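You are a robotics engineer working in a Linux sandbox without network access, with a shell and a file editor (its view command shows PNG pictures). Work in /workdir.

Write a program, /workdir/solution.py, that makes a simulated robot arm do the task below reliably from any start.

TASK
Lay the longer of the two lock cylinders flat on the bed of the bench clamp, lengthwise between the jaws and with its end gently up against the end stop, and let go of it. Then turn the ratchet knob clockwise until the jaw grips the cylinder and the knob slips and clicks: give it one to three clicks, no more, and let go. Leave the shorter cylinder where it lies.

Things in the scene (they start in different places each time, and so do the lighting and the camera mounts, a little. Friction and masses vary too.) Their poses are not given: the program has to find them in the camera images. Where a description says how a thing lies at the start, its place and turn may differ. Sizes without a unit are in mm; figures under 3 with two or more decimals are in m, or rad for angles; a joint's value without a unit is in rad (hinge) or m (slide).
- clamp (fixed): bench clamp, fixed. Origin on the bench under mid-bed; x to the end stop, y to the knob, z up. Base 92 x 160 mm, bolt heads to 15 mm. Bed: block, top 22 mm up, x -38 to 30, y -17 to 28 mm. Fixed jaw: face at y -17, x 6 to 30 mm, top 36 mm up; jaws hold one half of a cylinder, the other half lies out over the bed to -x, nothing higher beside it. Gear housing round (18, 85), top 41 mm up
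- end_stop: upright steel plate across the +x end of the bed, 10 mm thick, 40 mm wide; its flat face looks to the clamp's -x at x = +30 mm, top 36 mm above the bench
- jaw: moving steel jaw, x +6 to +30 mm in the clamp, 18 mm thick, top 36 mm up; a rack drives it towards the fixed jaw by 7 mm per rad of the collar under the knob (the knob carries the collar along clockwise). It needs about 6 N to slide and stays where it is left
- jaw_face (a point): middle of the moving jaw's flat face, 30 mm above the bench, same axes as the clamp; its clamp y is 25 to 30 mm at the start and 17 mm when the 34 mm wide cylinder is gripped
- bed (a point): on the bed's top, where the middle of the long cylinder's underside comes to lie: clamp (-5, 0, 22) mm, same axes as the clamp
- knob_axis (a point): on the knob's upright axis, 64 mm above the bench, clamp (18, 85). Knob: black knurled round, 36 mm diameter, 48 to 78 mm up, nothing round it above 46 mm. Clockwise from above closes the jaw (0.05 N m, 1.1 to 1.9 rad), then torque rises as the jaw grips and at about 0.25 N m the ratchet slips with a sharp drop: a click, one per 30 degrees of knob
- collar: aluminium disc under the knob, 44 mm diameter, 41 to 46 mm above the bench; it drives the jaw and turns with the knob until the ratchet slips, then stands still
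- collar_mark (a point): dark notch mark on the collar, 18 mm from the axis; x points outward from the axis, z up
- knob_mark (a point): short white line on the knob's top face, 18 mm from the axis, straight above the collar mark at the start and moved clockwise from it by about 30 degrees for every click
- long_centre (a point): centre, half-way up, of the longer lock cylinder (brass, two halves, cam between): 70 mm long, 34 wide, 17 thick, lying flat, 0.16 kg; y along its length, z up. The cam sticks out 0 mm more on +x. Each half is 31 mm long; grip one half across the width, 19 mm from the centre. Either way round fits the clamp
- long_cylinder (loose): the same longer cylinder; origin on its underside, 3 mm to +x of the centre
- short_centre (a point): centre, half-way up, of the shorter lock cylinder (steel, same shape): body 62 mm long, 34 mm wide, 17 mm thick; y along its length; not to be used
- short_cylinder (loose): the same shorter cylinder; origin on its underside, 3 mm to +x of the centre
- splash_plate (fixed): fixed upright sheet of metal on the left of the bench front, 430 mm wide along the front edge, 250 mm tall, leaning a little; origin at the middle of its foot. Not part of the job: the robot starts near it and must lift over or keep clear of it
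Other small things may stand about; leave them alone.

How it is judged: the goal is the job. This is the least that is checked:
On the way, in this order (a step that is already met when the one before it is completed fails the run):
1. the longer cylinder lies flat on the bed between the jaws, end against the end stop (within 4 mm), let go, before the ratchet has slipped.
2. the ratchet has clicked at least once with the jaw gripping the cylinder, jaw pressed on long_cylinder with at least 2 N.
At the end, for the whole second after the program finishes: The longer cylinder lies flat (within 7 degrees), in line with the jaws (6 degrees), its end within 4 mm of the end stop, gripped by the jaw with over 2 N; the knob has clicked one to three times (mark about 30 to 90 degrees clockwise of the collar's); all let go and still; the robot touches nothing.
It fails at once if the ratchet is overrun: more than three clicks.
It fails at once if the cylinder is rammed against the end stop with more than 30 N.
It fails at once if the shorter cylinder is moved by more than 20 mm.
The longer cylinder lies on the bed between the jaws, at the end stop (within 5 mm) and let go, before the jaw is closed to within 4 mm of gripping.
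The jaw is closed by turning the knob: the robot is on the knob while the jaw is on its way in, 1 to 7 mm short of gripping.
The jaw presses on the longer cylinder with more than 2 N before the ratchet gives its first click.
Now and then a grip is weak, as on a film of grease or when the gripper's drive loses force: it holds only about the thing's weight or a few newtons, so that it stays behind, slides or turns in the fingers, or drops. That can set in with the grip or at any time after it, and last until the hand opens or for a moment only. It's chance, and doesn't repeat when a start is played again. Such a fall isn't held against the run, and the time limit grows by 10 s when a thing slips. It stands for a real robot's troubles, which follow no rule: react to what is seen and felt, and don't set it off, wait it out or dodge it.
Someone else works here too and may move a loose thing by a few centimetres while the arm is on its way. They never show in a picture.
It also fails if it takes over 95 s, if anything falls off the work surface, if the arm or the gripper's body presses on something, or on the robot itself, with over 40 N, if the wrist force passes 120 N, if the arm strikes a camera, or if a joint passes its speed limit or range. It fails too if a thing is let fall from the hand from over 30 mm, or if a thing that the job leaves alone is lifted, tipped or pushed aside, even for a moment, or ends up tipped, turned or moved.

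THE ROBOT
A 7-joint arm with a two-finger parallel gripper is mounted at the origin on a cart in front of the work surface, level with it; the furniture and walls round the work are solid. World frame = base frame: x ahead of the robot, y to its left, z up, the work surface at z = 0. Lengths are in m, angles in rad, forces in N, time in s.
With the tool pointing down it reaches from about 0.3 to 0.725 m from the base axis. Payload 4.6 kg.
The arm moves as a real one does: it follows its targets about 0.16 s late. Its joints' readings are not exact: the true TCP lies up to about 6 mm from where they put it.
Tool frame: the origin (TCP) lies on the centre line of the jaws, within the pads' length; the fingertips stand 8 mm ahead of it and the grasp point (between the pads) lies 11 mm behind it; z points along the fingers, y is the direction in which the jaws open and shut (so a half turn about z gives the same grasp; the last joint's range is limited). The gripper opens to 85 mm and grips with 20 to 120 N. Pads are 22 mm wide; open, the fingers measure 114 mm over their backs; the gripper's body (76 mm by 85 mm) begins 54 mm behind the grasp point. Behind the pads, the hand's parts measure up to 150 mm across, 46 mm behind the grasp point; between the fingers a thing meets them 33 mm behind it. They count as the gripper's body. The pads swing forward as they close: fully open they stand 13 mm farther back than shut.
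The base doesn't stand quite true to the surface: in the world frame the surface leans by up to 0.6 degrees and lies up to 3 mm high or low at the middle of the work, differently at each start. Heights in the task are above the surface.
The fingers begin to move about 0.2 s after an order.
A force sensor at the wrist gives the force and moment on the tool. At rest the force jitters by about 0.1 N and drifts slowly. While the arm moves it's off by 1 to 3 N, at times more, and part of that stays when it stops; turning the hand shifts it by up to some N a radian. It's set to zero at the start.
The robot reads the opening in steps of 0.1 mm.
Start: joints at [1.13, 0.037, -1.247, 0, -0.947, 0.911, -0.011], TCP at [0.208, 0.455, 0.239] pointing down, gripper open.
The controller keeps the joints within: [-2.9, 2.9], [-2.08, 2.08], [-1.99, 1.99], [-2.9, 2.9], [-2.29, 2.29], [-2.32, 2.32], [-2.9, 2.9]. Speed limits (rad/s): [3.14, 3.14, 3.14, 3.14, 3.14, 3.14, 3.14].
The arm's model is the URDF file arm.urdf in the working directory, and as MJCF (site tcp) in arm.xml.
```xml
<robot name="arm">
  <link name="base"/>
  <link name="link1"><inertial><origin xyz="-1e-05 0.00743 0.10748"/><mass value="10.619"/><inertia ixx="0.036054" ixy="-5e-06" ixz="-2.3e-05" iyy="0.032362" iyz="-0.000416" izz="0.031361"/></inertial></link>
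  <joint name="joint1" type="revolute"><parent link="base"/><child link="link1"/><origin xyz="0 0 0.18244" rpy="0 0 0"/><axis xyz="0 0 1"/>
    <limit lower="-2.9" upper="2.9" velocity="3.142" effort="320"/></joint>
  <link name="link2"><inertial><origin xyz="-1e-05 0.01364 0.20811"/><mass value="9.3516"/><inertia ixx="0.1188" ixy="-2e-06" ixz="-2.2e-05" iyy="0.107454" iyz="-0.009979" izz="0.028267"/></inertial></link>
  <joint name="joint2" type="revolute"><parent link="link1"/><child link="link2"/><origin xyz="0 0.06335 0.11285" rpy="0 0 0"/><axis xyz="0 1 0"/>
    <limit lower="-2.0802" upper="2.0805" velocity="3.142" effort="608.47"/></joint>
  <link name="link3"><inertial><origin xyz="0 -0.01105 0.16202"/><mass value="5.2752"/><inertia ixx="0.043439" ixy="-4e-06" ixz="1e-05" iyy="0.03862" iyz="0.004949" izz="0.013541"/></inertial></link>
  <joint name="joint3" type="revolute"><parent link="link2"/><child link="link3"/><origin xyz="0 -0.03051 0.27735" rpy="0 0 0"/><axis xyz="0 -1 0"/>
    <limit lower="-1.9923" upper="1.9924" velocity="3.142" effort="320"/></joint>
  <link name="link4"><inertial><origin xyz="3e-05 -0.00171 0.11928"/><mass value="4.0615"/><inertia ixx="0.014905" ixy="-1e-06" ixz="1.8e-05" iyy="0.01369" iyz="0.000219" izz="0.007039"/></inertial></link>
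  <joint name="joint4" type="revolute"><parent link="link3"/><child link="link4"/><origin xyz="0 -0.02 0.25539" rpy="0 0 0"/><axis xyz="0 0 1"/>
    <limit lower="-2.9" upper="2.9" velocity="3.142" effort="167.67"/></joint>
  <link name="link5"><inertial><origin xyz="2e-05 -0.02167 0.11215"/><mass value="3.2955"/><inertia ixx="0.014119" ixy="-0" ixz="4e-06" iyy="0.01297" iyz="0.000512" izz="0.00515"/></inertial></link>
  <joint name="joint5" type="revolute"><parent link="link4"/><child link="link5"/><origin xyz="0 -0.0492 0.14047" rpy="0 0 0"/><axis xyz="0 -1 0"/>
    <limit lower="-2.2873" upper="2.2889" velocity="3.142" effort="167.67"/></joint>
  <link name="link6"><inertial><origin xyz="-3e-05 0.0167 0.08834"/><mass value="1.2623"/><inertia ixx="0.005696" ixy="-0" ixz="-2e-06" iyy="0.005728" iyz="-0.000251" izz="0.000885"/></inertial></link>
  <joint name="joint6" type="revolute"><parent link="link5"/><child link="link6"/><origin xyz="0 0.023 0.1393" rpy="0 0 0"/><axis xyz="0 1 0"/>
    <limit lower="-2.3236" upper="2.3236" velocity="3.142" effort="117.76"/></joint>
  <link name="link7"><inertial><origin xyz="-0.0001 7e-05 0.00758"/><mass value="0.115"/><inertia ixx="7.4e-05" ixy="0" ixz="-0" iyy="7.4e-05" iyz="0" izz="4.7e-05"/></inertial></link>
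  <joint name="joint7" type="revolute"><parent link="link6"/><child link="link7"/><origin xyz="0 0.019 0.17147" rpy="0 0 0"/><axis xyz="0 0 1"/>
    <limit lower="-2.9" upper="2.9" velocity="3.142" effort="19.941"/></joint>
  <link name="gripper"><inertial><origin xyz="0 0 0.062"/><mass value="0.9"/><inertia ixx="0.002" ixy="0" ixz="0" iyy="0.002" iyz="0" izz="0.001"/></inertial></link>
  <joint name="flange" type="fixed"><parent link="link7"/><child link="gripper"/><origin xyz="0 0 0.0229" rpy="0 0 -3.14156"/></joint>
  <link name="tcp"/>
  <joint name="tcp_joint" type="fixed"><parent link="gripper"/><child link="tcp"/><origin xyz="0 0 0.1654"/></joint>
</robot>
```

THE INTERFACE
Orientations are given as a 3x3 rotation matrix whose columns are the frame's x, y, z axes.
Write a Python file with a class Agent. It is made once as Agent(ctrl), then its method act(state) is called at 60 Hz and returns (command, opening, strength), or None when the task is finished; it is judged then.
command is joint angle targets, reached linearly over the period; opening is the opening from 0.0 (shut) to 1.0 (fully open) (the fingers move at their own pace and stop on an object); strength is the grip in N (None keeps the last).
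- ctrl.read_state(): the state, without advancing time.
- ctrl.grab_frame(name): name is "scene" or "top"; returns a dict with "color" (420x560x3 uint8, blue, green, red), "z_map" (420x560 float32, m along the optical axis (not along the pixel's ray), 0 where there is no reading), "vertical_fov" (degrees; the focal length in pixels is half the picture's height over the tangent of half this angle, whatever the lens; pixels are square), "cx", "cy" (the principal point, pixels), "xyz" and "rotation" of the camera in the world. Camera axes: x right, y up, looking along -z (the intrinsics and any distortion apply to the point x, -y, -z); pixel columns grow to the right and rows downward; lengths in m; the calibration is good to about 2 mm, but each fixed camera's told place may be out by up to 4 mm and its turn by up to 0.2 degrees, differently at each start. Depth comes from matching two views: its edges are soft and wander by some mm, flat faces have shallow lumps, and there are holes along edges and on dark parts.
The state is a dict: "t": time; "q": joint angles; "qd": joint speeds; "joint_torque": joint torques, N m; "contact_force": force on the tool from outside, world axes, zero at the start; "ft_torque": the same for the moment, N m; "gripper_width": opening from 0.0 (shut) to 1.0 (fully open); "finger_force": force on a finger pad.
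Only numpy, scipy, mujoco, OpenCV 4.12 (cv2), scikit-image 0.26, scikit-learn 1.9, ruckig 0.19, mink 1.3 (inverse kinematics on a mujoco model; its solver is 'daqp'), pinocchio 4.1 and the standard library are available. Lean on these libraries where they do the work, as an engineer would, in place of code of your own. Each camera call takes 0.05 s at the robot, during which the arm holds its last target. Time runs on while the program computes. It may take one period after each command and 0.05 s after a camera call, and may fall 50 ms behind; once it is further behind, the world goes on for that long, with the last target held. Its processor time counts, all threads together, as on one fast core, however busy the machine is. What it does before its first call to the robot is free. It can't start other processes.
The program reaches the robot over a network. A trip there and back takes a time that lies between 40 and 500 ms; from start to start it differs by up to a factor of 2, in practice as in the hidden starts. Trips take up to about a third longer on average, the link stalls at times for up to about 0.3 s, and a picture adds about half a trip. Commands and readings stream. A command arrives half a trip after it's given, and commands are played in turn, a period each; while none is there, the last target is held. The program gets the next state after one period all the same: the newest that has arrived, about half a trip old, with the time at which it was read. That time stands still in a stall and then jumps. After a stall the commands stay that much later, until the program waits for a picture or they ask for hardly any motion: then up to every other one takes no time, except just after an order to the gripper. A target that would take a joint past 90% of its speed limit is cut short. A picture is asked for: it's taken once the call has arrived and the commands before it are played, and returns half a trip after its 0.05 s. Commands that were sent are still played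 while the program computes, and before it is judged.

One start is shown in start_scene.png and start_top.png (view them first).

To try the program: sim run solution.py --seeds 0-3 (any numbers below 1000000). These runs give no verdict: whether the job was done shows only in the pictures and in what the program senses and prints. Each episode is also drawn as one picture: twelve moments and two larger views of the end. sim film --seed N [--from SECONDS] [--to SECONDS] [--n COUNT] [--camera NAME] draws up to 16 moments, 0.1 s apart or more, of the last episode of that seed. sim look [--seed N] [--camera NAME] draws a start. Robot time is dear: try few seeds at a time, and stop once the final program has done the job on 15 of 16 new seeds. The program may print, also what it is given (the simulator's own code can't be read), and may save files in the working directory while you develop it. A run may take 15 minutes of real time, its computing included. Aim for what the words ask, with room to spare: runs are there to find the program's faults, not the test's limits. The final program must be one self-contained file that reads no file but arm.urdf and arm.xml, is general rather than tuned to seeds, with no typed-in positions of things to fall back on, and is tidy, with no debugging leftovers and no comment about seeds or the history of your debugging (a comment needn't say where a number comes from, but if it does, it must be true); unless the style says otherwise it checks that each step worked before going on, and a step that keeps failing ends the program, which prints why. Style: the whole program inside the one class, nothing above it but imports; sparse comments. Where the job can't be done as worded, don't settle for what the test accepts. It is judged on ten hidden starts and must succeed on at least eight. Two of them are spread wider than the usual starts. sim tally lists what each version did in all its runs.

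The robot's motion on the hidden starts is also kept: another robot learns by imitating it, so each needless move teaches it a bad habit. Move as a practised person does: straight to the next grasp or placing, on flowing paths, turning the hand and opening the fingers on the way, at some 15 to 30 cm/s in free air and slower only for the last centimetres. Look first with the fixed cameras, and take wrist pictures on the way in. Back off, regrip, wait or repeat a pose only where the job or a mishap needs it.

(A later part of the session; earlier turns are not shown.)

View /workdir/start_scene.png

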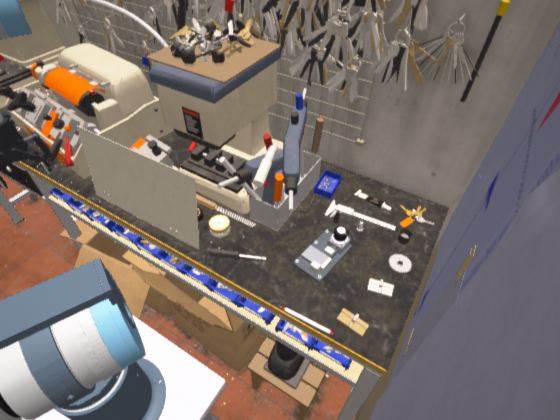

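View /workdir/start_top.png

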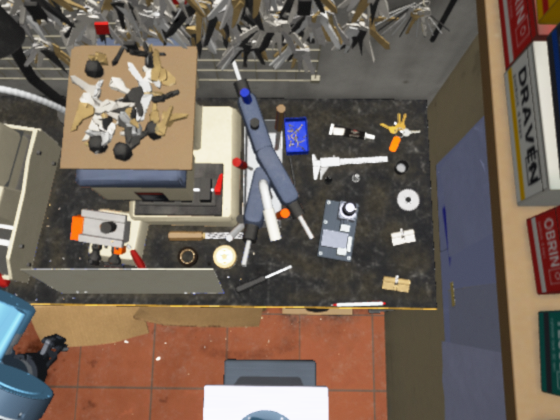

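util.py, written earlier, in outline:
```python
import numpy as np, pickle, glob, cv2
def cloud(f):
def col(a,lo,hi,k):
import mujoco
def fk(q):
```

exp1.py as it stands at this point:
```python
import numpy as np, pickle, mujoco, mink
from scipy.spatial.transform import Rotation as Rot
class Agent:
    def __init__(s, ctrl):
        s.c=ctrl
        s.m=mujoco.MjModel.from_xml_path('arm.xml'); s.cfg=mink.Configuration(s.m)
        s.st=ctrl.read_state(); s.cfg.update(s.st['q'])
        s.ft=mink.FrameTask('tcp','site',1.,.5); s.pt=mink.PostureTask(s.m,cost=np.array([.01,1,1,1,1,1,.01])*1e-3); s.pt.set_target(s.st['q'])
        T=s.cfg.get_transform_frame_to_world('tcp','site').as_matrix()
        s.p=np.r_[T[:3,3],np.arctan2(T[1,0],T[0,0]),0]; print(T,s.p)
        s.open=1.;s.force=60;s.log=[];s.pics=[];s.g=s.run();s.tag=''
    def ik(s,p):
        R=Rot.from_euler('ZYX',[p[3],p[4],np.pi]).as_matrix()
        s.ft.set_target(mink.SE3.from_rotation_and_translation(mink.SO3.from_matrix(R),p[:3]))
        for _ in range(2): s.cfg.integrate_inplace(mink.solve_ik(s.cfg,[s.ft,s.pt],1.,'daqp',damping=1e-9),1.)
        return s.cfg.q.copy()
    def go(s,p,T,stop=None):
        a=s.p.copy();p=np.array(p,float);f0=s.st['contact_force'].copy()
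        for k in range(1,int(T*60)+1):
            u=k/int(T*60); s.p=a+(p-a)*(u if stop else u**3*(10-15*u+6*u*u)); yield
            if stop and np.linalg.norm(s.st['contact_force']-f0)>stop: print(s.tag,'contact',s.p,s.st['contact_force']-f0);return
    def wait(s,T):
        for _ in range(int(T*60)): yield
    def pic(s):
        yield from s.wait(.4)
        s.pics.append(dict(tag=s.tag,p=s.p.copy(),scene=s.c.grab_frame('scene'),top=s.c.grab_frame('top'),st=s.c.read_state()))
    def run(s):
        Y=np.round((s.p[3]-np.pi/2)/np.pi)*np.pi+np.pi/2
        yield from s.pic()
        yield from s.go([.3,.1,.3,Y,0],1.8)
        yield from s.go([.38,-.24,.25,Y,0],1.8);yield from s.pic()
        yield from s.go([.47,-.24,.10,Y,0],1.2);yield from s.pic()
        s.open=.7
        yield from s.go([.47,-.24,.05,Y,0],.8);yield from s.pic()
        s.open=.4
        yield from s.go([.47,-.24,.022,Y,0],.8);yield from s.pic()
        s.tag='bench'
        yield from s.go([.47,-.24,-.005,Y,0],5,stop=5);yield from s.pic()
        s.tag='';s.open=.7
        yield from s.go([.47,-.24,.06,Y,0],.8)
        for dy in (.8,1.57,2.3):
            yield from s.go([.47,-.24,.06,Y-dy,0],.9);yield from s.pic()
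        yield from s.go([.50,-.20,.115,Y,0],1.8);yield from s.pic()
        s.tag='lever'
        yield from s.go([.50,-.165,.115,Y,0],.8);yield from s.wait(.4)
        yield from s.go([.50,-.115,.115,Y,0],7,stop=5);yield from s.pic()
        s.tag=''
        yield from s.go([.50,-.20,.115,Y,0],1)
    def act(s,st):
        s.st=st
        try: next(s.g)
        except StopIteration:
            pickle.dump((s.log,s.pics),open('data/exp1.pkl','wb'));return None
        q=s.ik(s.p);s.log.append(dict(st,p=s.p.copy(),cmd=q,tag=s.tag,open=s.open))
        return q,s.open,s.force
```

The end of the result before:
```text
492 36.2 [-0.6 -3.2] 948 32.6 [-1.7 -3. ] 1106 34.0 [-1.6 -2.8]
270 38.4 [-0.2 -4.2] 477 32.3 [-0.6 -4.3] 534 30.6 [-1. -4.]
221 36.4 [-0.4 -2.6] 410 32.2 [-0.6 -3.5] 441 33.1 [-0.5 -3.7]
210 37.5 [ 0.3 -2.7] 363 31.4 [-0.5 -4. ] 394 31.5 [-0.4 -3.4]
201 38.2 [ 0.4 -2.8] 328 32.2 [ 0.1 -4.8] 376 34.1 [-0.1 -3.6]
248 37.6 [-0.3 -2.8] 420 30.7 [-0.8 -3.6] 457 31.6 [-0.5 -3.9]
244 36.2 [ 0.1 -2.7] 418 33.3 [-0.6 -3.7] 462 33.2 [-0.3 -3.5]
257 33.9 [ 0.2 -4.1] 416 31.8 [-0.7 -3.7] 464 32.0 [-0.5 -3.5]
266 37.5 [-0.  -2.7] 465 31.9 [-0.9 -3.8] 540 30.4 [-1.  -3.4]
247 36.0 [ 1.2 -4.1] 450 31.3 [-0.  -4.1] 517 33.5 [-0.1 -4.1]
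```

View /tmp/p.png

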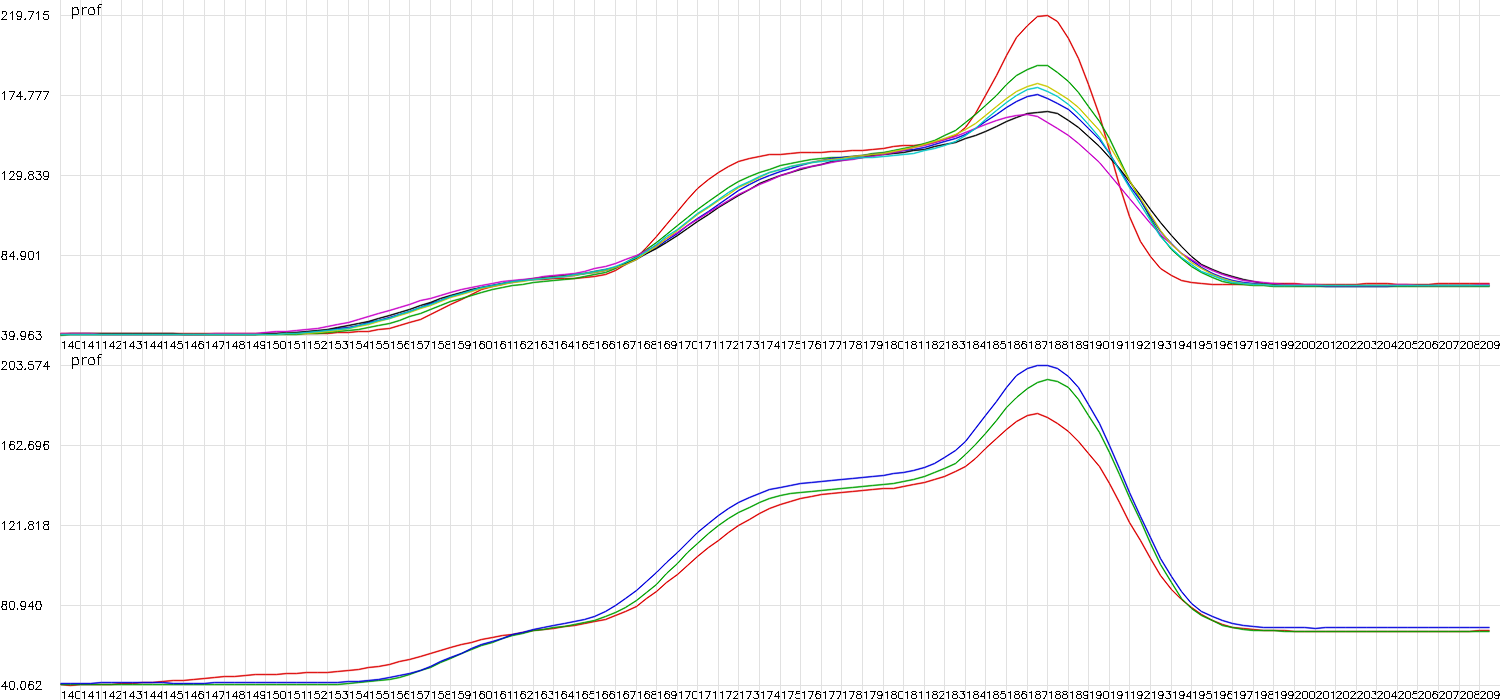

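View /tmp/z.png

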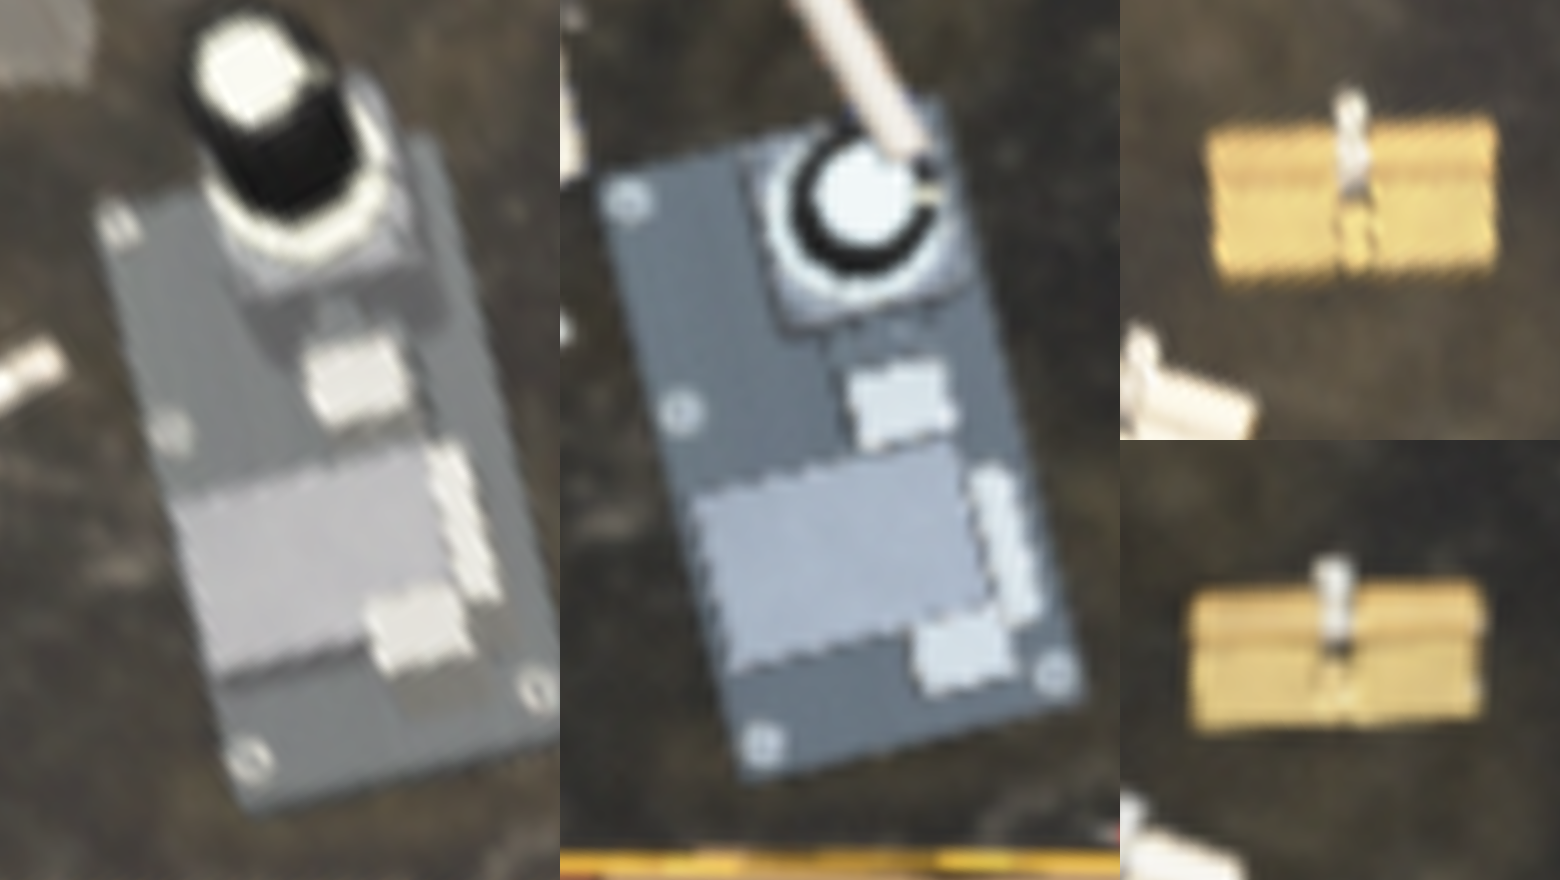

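```bash
cd /workdir; cat > solution.py <<'E'
from itertools import product
from types import SimpleNamespace

import cv2
import mink
import mujoco
import numpy as np
import ruckig
from scipy.ndimage import map_coordinates
from scipy.optimize import least_squares, minimize
from scipy.spatial import cKDTree
from scipy.spatial.transform import Rotation


class Agent:
    """Lays the brass cylinder in the clamp and ratchets the jaw onto it.

    Poses are (x, y, z, yaw, pitch, roll) of the TCP as the scene camera sees it;
    self.offset takes them to the arm's own readings.
    """

    class Mishap(Exception):
        pass

    DT = 1 / 60
    STROKE = 0.085
    UP = np.array([0.0, 0.0, 1.0])
    HALF = np.array([0.035, 0.017, 0.0065])  # cylinder as a box of its mean thickness
    REST = 0.0085  # height of the cylinder's centre when it lies flat
    GRIP_AT = 0.021
    BED_Z, STOP_X = 0.022, 0.030
    KNOB = np.array([0.018, 0.085, 0.078])
    CLICK = np.pi / 6

    def __init__(self, ctrl):
        self.ctrl = ctrl
        self.model = mujoco.MjModel.from_xml_path("arm.xml")
        self.arm = mink.Configuration(self.model)
        self.trial = mink.Configuration(self.model)
        self.reach = mink.FrameTask("tcp", "site", 1.0, 0.5)
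        self.posture = mink.PostureTask(self.model, cost=1e-3 * np.array([0.01, 1, 1, 1, 1, 1, 0.01]))
        self.state = ctrl.read_state()
        self.arm.update(self.state["q"])
        self.posture.set_target(self.state["q"])
        self.offset, self.calibrated = np.zeros(3), False
        tcp, turn = self.measured()
        self.pose = np.r_[tcp, Rotation.from_matrix(turn * [1, -1, -1]).as_euler("ZYX")]
        self.gap, self.strength = self.STROKE, 60.0
        self.stale = 0
        self.steps = self.job()

    def act(self, state):
        self.stale = self.stale + 1 if state["t"] == self.state["t"] else 0
        self.state = state
        try:
            next(self.steps)
        except StopIteration:
            return None
        except self.Mishap as why:
            print(f"Stopped: {why}")
            return None
        return self.solve(self.arm, self.pose, 2), self.gap / self.STROKE, self.strength

    # Kinematics

    @staticmethod
    def axes(pose):
        return Rotation.from_euler("ZYX", pose[3:]).as_matrix() * [1, -1, -1]

    def solve(self, arm, pose, rounds):
        turn = mink.SO3.from_matrix(self.axes(pose))
        self.reach.set_target(mink.SE3.from_rotation_and_translation(turn, pose[:3] - self.offset))
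        for _ in range(rounds):
            arm.integrate_inplace(mink.solve_ik(arm, [self.reach, self.posture], 1.0, "daqp", damping=1e-6), 1.0)
        return arm.q.copy()

    def measured(self):
        self.trial.update(self.state["q"])
        frame = self.trial.get_transform_frame_to_world("tcp", "site").as_matrix()
        return frame[:3, 3] + self.offset, frame[:3, :3]

    def last_joint(self, pose):
        return np.arctan2(pose[1], pose[0]) - pose[3]

    def wrist_room(self, pose):
        """Clearance of the sixth joint's housing, which sticks out to the arm's right."""
        centre = pose[:3] - 0.36 * self.axes(pose)[:, 2]
        side = np.cross(np.r_[centre[:2], 0], centre - pose[:3])
        side /= np.linalg.norm(side)
        ahead = np.cross(centre - pose[:3], side) / 0.36
        rim = [centre + 0.155 * side + 0.05 * k * ahead for k in (-1, 0, 1)]
        return self.obstacles.query(rim, distance_upper_bound=0.1)[0].min()

    # Vision

    def look(self):
        frame = self.ctrl.grab_frame("scene")
        self.state = self.ctrl.read_state()
        depth = frame["z_map"]
        focal = depth.shape[0] / 2 / np.tan(np.radians(frame["vertical_fov"]) / 2)
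        view = SimpleNamespace(eye=frame["xyz"], turn=frame["rotation"] * [1, -1, -1], focal=focal,
                               middle=np.array([frame["cx"], frame["cy"]]), depth=depth)
        if not hasattr(self, "rays"):
            pixels = np.stack(np.meshgrid(np.arange(depth.shape[1]), np.arange(depth.shape[0])), -1)
            self.rays = (np.dstack([(pixels - view.middle) / focal, np.ones(depth.shape)]) @ view.turn.T).astype("f4")
        view.points = self.rays * depth[..., None] + view.eye.astype("f4")
        view.colour = frame["color"].astype("f4")
        view.grey = cv2.cvtColor(view.colour, cv2.COLOR_BGR2GRAY)
        return view

    @staticmethod
    def project(view, points):
        local = (points - view.eye) @ view.turn
        return view.middle + view.focal * local[..., :2] / local[..., 2:], local[..., 2]

    def sample(self, view, image, points, order=1):
        pixels = self.project(view, points)[0]
        return map_coordinates(image, [pixels[..., 1], pixels[..., 0]], order=order, mode="nearest")

    def window(self, view, point, radius):
        pixel, depth = self.project(view, point)
        half = radius * view.focal / depth
        return tuple(slice(max(int(c - half), 0), max(int(c + half) + 2, 1)) for c in pixel[::-1])

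    def bench_z(self, point):
        return point[..., :2] @ self.bench[:2] + self.bench[2]

    def survey(self, view):
        smooth = cv2.morphologyEx(view.depth, cv2.MORPH_GRADIENT, np.ones((3, 3))) < 0.05
        points = view.points[smooth & (view.depth > 0)]
        radius = np.hypot(points[:, 0], points[:, 1])
        flat = points[(np.abs(points[:, 2]) < 0.015) & (radius > 0.35) & (radius < 0.75)][::3]
        rows, keep = np.c_[flat[:, :2], np.ones(len(flat))], slice(None)
        for band in (0.006, 0.004, 0.003, 0.003, 0.003):
            self.bench = np.linalg.lstsq(rows[keep], flat[keep, 2], rcond=None)[0]
            keep = np.abs(rows @ self.bench - flat[:, 2]) < band
        points = points[(points[:, 2] > 0.05) & (points[:, 2] < 0.55) & (radius > 0.3) & (radius < 0.9)]
        points = points[np.linalg.norm(points[:, :2] - self.pose[:2], axis=1) > 0.17]
        cells = np.round(points / 0.008).astype(int) @ [1, 1000, 1000000]
        self.obstacles = cKDTree(points[np.unique(cells, return_index=True)[1]])

    def on_clamp(self, local, clamp=None):
        x, y, yaw = self.clamp if clamp is None else clamp
        c, s = np.cos(yaw), np.sin(yaw)
        points = np.asarray(local) @ [[c, s, 0], [-s, c, 0], [0, 0, 1]] + [x, y, 0]
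        points[..., 2] += self.bench_z(points)
        return points

    def in_clamp(self, point):
        x, y, yaw = self.clamp
        c, s = np.cos(yaw), np.sin(yaw)
        return (point - [x, y, self.bench_z(point)]) @ [[c, -s, 0], [s, c, 0], [0, 0, 1]]

    @staticmethod
    def faces(jaw):
        """Top faces (x0, x1, y0, y1, z) of bed, fixed jaw, end stop, moving jaw and base."""
        return [(-0.038, 0.030, -0.017, 0.028, 0.022), (0.006, 0.030, -0.035, -0.017, 0.036),
                (0.030, 0.040, -0.020, 0.020, 0.036), (0.006, 0.030, jaw, jaw + 0.018, 0.036),
                (-0.044, 0.048, -0.048, 0.112, 0.012)]

    def outline(self, jaw):
        """Points just inside and just outside the clamp's bright edges, and which are the moving jaw's."""
        points, normals, moving = [], [], []
        for k, (x0, x1, y0, y1, z) in enumerate(self.faces(jaw)):
            corners = np.array([(x0, y0, z), (x1, y0, z), (x1, y1, z), (x0, y1, z), (x0, y0, z)])
            for a, b in zip(corners, corners[1:]):
                length = np.linalg.norm(b - a)
                for t in np.linspace(0.002, length - 0.002, int(length / 0.003)):
                    point = a + (b - a) * t / length
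                    if (k == 0 and point[0] > 0) or (k == 4 and point[1] > 0.08):
                        continue
                    points.append(point)
                    normals.append(np.cross(b - a, self.UP) / length)
                    moving.append(k == 3)
        for angle in np.arange(24) * np.pi / 12:
            normals.append([np.cos(angle), np.sin(angle), 0])
            points.append(self.KNOB + 0.0125 * np.array(normals[-1]))
            moving.append(False)
        return np.array(points) + 0.0015 * np.array(normals) * [[[-1]], [[1]]], np.array(moving)

    def find_clamp(self, view):
        height = view.points[..., 2] - self.bench_z(view.points)
        level = (np.abs(height - self.KNOB[2]) < 0.006) & (view.depth > 0)
        level &= np.hypot(view.points[..., 0], view.points[..., 1]) < 0.78
        count, labels, stats, _ = cv2.connectedComponentsWithStats(level.astype("u1"))
        tops = np.array([(x, y, z) for x0, x1, y0, y1, z in self.faces(0.0275)[:4]
                         for x in np.linspace(x0 + 0.003, x1 - 0.003, 5) for y in np.linspace(y0 + 0.003, y1 - 0.003, 5)]
                        + [(x, y, 0.012) for x in (-0.036, -0.022) for y in np.linspace(0.04, 0.1, 12)])
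        best = (0, None)
        for k in range(1, count):
            if not 30 < stats[k, 4] < 500:
                continue
            knob = view.points[labels == k].mean(0)
            for yaw in np.radians(np.arange(0, 360, 3)):
                clamp = np.r_[knob[:2] - self.on_clamp(self.KNOB, (0, 0, yaw))[:2], yaw]
                points = self.on_clamp(tops, clamp)
                error = self.sample(view, view.depth, points, 0) - self.project(view, points)[1]
                best = max(best, (np.exp(-(error / 0.006) ** 2).mean(), clamp), key=lambda b: b[0])
        if best[0] < 0.45:
            raise self.Mishap("the clamp is not in sight")
        edges, moving = self.outline(0.0275)

        def cost(v, grey):
            points = edges + np.outer(moving, [0, v[3] / 1000, 0])
            inside, outside = self.sample(view, grey, self.on_clamp(points, best[1] + v[:3] / [1000, 1000, 60]))
            return np.mean(outside - inside)

        v = np.zeros(4)
        for blur, step in ((1.5, 2.0), (0.5, 0.7)):
            v = minimize(cost, v, (cv2.GaussianBlur(view.grey, (0, 0), blur),), "Nelder-Mead",
                         options=dict(initial_simplex=v + step * np.eye(5, 4), xatol=0.05, fatol=0.05)).x
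        self.clamp = best[1] + v[:3] / [1000, 1000, 60]
        self.jaw = float(np.clip(0.0275 + v[3] / 1000, 0.024, 0.031))

    def calibrate(self, view):
        """Updates the offset from the round wrist tube and the bright band below it."""
        tcp, turn = self.measured()
        patch = self.window(view, tcp - 0.21 * turn[:, 2], 0.07)
        local = (view.points[patch].reshape(-1, 3) - tcp) @ turn
        eye = (view.eye - tcp) @ turn
        facing = np.arctan2(eye[1], eye[0])
        local = local[(np.abs(local[:, 2] + 0.23) < 0.03) & (np.hypot(local[:, 0], local[:, 1]) < 0.048), :2]
        centre = np.zeros(2)
        for _ in range(2):
            front = local[np.cos(np.arctan2(*(local - centre).T[::-1]) - facing) > 0.5]
            if len(front) < 200:
                return False
            centre = least_squares(lambda c: np.hypot(*(front - c).T) - 0.0315, centre,
                                   loss="soft_l1", f_scale=0.001, x_scale=0.001).x
        heights, angles = np.arange(0.15, 0.21, 0.00025), facing + np.linspace(-0.8, 0.8, 21)
        skin = np.stack(np.broadcast_arrays(centre[0] + 0.0315 * np.cos(angles), centre[1] + 0.0315 * np.sin(angles),
                                            -heights[:, None]), -1) @ turn.T + tcp
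        if np.mean(np.abs(self.sample(view, view.depth, skin, 0) - self.project(view, skin)[1]) < 0.02) < 0.85:
            return False
        profile = self.sample(view, view.grey, skin).mean(1)
        dark, bright = np.median(profile[-20:]), np.percentile(profile, 80)
        if bright < 1.25 * dark:
            return False
        band = np.clip((profile - dark) / (bright - dark) - 0.25, 0, 0.5)
        shift = turn @ np.r_[centre, 0.1825 - band @ heights / band.sum()]
        shift *= 0.7 if self.calibrated else 1.0
        self.offset += shift
        self.pose[:3] += shift
        self.calibrated = True
        return True

    @staticmethod
    def brass(colour):
        blue, green, red = np.moveaxis(colour, -1, 0)
        yellow = np.clip(((green - blue) / (green + 20) - 0.16) / 0.12, 0, 1)
        return yellow * np.clip((green - 85) / 40, 0, 1) * (green > 0.68 * red)

    def fit_cylinder(self, view, centre, turn):
        """Fits a box to the brass outline and depth. Axes: along, across, through."""
        patch = self.window(view, centre, 0.055)
        brass, depth = self.brass(view.colour[patch]), view.depth[patch]
        rays = self.rays[patch].astype(float)
        if (brass > 0.5).sum() < 40:
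            return None
        core = (cv2.erode(brass, np.ones((3, 3))) > 0.6) & (depth > 0)

        def trace(v, rays):
            frame = turn @ cv2.Rodrigues(v[3:] / 30)[0]
            eye, ray = (view.eye - centre - v[:3] / 1000) @ frame, rays @ frame
            mid, half = -eye / ray, self.HALF / np.abs(ray)
            near, far = (mid - half).max(-1), (mid + half).min(-1)
            return near, 0.5 + 0.5 * np.tanh((far - near) / 0.005), eye[0] + near * ray[..., 0], frame

        v = np.zeros(6)
        for _ in range(2):
            near, cover, along, _ = trace(v, rays)
            hidden = cv2.dilate(((depth > 0) & (depth < near - 0.012) & (cover > 0.02)).astype("u1"), np.ones((3, 3)))
            used = ((hidden == 0) & (depth > 0) | (brass > 0.5)) & (np.abs(along) > 0.006)
            used &= cv2.dilate((cover > 0.5).astype("u1"), np.ones((9, 9))) > 0
            if used.sum() < 40:
                return None
            seen, colour, deep, ranges = rays[used], brass[used], core[used], depth[used & core]

            def residual(v):
                near, cover = trace(v, seen)[:2]
                return np.r_[cover - colour, (near[deep] - ranges) / 0.008, 0.03 * v]

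            v = least_squares(residual, v, loss="soft_l1", f_scale=0.4, ftol=3e-3, max_nfev=12).x
        near, cover, _, frame = trace(v, seen)
        match = np.minimum(cover, colour)
        match[deep] *= np.exp(-((near[deep] - ranges) / 0.008) ** 2)
        frame = frame * ([1, -1, -1] if frame[2, 2] < 0 else 1)
        return SimpleNamespace(centre=centre + v[:3] / 1000, turn=frame, area=match.sum(),
                               score=match.sum() / max(np.maximum(cover, colour).sum(), 60))

    def find_cylinder(self, view, last=None):
        best = last and self.fit_cylinder(view, last.centre, last.turn)
        if best and best.score > 0.75 and np.linalg.norm(best.centre - last.centre) < 0.008:
            return best
        height = view.points[..., 2] - self.bench_z(view.points)
        mask = (self.brass(view.colour) > 0.5) & (view.depth > 0) & (height > 0.004) & (height < 0.13)
        mask &= np.hypot(view.points[..., 0], view.points[..., 1]) < 0.76
        mask = cv2.morphologyEx(mask.astype("u1"), cv2.MORPH_OPEN, np.ones((3, 3)))
        count, labels, stats, _ = cv2.connectedComponentsWithStats(cv2.dilate(mask, np.ones((5, 5))))
        fits = [best]
        for k in range(1, count):
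            if not 120 < stats[k, 4] < 1500:
                continue
            points = view.points[(labels == k) & (mask > 0)].astype(float)
            spread, frame = np.linalg.eigh(np.cov(points.T))
            if not (0.004 < np.sqrt(spread[1]) < 0.016 and np.sqrt(spread[2]) < 0.03):
                continue
            along, through = frame[:, 2], frame[:, 0] * np.sign(frame[:, 0] @ (view.eye - points[0]))
            frame = np.c_[along, np.cross(through, along), through]
            for turn in [frame] + ([frame[:, [1, 0, 2]] * [1, -1, 1]] if spread[2] < 2.5 * spread[1] else []):
                fits.append(self.fit_cylinder(view, points.mean(0) - 0.005 * through, turn))
        return max((f for f in fits if f and f.score > 0.6), key=lambda f: f.score, default=None)
E
cat > vt.py <<'E'
from util import *
import time,sys
from solution import Agent
from scipy.spatial.transform import Rotation as Rot
class C:
    def __init__(s,f,st): s.f,s.st=f,st
    def grab_frame(s,n): return s.f
    def read_state(s): return s.st
def mk(f,st):
    if not hasattr(Agent,'job'): Agent.job=lambda s:None
    a=Agent(C(f,st));return a
def desc(a,c):
    if c is None: return None
    return (c.centre*1e3).round(1),'h',round((c.centre[2]-a.bench_z(c.centre))*1e3,1),np.degrees(Rot.from_matrix(c.turn).as_euler('ZYX')).round(1),round(c.score,2),round(c.area)
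def rect(a,v,z,jaw=None):
    u,w=np.meshgrid(np.arange(-60,60,.25),np.arange(125,-60,-.25));P=a.on_clamp(np.stack([u/1e3,w/1e3,z+0*u],-1));uv=a.project(v,P)[0].astype('f4')
    im=cv2.remap(v.colour,uv[...,0],uv[...,1],cv2.INTER_CUBIC).clip(0,255).astype('u1')
    for x0,x1,y0,y1,zz in a.faces(jaw or a.jaw):
        if zz==z: cv2.rectangle(im,(int((x0+.06)*4000),int((.125-y0)*4000)),(int((x1+.06)*4000),int((.125-y1)*4000)),(0,0,255))
    if z==.078: cv2.circle(im,(312,160),50,(0,0,255))
    return im
if __name__=='__main__':
  rows=[]
  for fn in sorted(glob.glob('data/cap*')):
    d=pickle.load(open(fn,'rb'))
    for n in('scene','top'):
     for f in d[n]:
        a=mk(f,d['st']);t=[time.time()];v=a.look();t+=[time.time()];a.survey(v);t+=[time.time()]
        try:a.find_clamp(v)
        except Exception as e: print(e);continue
        t+=[time.time()];c=a.find_cylinder(v);t+=[time.time()];c2=a.find_cylinder(v,c);t+=[time.time()]
        print(n,a.bench,a.clamp,round(a.jaw,4),desc(a,c),np.diff(t).round(3))
     if n=='scene': rows.append(np.hstack([rect(a,v,z) for z in(.012,.022,.036,.078)]))
  cv2.imwrite('/tmp/z.png',np.vstack(rows))
  log,pics=pickle.load(open('data/exp1.pkl','rb'))
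  for p in pics:
    a=mk(p['scene'],p['st']);v=a.look();a.survey(v);t=time.time();print(a.calibrate(v),a.offset*1e3,a.bench_z(np.array([.47,-.24,0]))*1e3,round(time.time()-t,3),desc(a,a.find_cylinder(v)))
E
OMP_NUM_THREADS=1 python vt.py
```

View /tmp/z.png

```text
scene [-0.0062  0.0021  0.0015] [ 0.4287 -0.1065  4.9535] 0.0284 (array([ 511.4, -381.5,    4.7]), 'h', np.float64(7.1), array([ 92.9,  -0.8, -17.1]), np.float64(0.91), 309) [0.015 0.018 0.084 0.042 0.006]
scene [-0.0062  0.0019  0.0016] [ 0.4287 -0.1065  4.9536] 0.0284 (array([ 512.1, -381.6,    3.9]), 'h', np.float64(6.3), array([ 91.8,  -0.4, -14.6]), np.float64(0.89), 309) [0.015 0.015 0.068 0.056 0.006]
top [-0.01    0.0033  0.0033] [ 0.4242 -0.102   4.9534] 0.0284 (array([ 506.9, -378. ,    4. ]), 'h', np.float64(7.0), array([ 92.5,   0.7, -10. ]), np.float64(0.87), 267) [0.01  0.015 0.073 0.026 0.004]
top [-0.0113  0.0026  0.0039] [ 0.4242 -0.102   4.953 ] 0.0284 (array([ 507.2, -378.5,    2.8]), 'h', np.float64(5.6), array([ 92.5,  -1.3, -12.5]), np.float64(0.87), 272) [0.007 0.015 0.063 0.03  0.004]
scene [-0.0026  0.0087  0.0061] [ 0.52   -0.1886  4.4363] 0.0261 (array([ 473.7, -323.8,    8.3]), 'h', np.float64(6.3), array([-91.1,  -0.7,  17.5]), np.float64(0.76), 242) [0.007 0.014 0.069 0.018 0.023]
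scene [-0.0018  0.0088  0.0058] [ 0.5199 -0.1886  4.4364] 0.0259 (array([ 472.8, -323.7,    8.5]), 'h', np.float64(6.4), array([ 88.3,  -1. , -15.4]), np.float64(0.78), 242) [0.006 0.014 0.064 0.018 0.022]
top [0.0024 0.006  0.0014] [ 0.526  -0.1873  4.4353] 0.0258 (array([ 480.2, -323.8,    5.5]), 'h', np.float64(5.0), array([-90.4,  -1.6,  13.2]), np.float64(0.85), 259) [0.006 0.014 0.069 0.023 0.004]
top [0.0015 0.0065 0.0015] [ 0.526  -0.1873  4.4354] 0.026 (array([ 480.2, -323.8,    5.5]), 'h', np.float64(5.3), array([-90.6,  -1.7,  13.8]), np.float64(0.85), 264) [0.005 0.014 0.073 0.023 0.004]
False [0. 0. 0.] -1.8224200894038454 0.0 (array([ 511.3, -381.3,    4.7]), 'h', np.float64(7.0), array([ 92.3,  -1.2, -15.6]), np.float64(0.9), 310)
True [-1.1688 -2.768  -1.4963] -1.8110580957925577 0.004 (array([ 511.6, -381.6,    4.5]), 'h', np.float64(6.9), array([ 92.1,  -0.8, -17.1]), np.float64(0.92), 311)
True [-0.1161 -4.2435 -0.5186] -1.9230457777098615 0.004 (array([ 511.7, -381.5,    4.4]), 'h', np.float64(6.9), array([ 93. ,  -1.2, -15.9]), np.float64(0.9), 308)
True [ 0.086  -3.5969 -0.2501] -1.808757396104148 0.004 (array([ 511.6, -381.6,    4.8]), 'h', np.float64(7.0), array([ 91.7,  -0.6, -15.2]), np.float64(0.89), 312)
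True [ 0.0116 -3.4749 -0.014 ] -1.884379216175188 0.004 (array([ 511.8, -381.8,    4.2]), 'h', np.float64(6.7), array([ 91.5,  -0.1, -16.1]), np.float64(0.91), 310)
True [ 0.588  -4.4103 -0.4014] -1.7943068088886247 0.004 (array([ 511.7, -381.5,    4.2]), 'h', np.float64(6.6), array([ 92.7,  -0.8, -16.6]), np.float64(0.9), 308)
True [-0.1495 -3.6273 -0.3605] -1.8081892569020934 0.004 (array([ 511.9, -381.7,    4.1]), 'h', np.float64(6.4), array([ 91.8,  -0.9, -17.4]), np.float64(0.9), 308)
True [ 0.1294 -3.753  -0.6388] -1.8764776974097677 0.004 (array([ 511.9, -381.5,    4.1]), 'h', np.float64(6.5), array([ 93. ,  -1.2, -16.7]), np.float64(0.9), 308)
True [-0.0204 -3.5909 -0.4407] -1.8257588344512357 0.004 (array([ 512.4, -381.2,    4.6]), 'h', np.float64(6.9), array([ 91.4,  -1.6, -14.1]), np.float64(0.87), 312)
True [-0.3665 -3.4823 -0.49  ] -1.8450015622620937 0.004 (array([ 512.4, -381.3,    4.5]), 'h', np.float64(6.9), array([-89.5,   1.4,  13.4]), np.float64(0.87), 312)
True [ 0.5502 -3.936  -0.6119] -1.7649561157450666 0.004 (array([ 512. , -381.3,    4.5]), 'h', np.float64(6.9), array([ 91.8,  -1.9, -14.2]), np.float64(0.89), 312)
```

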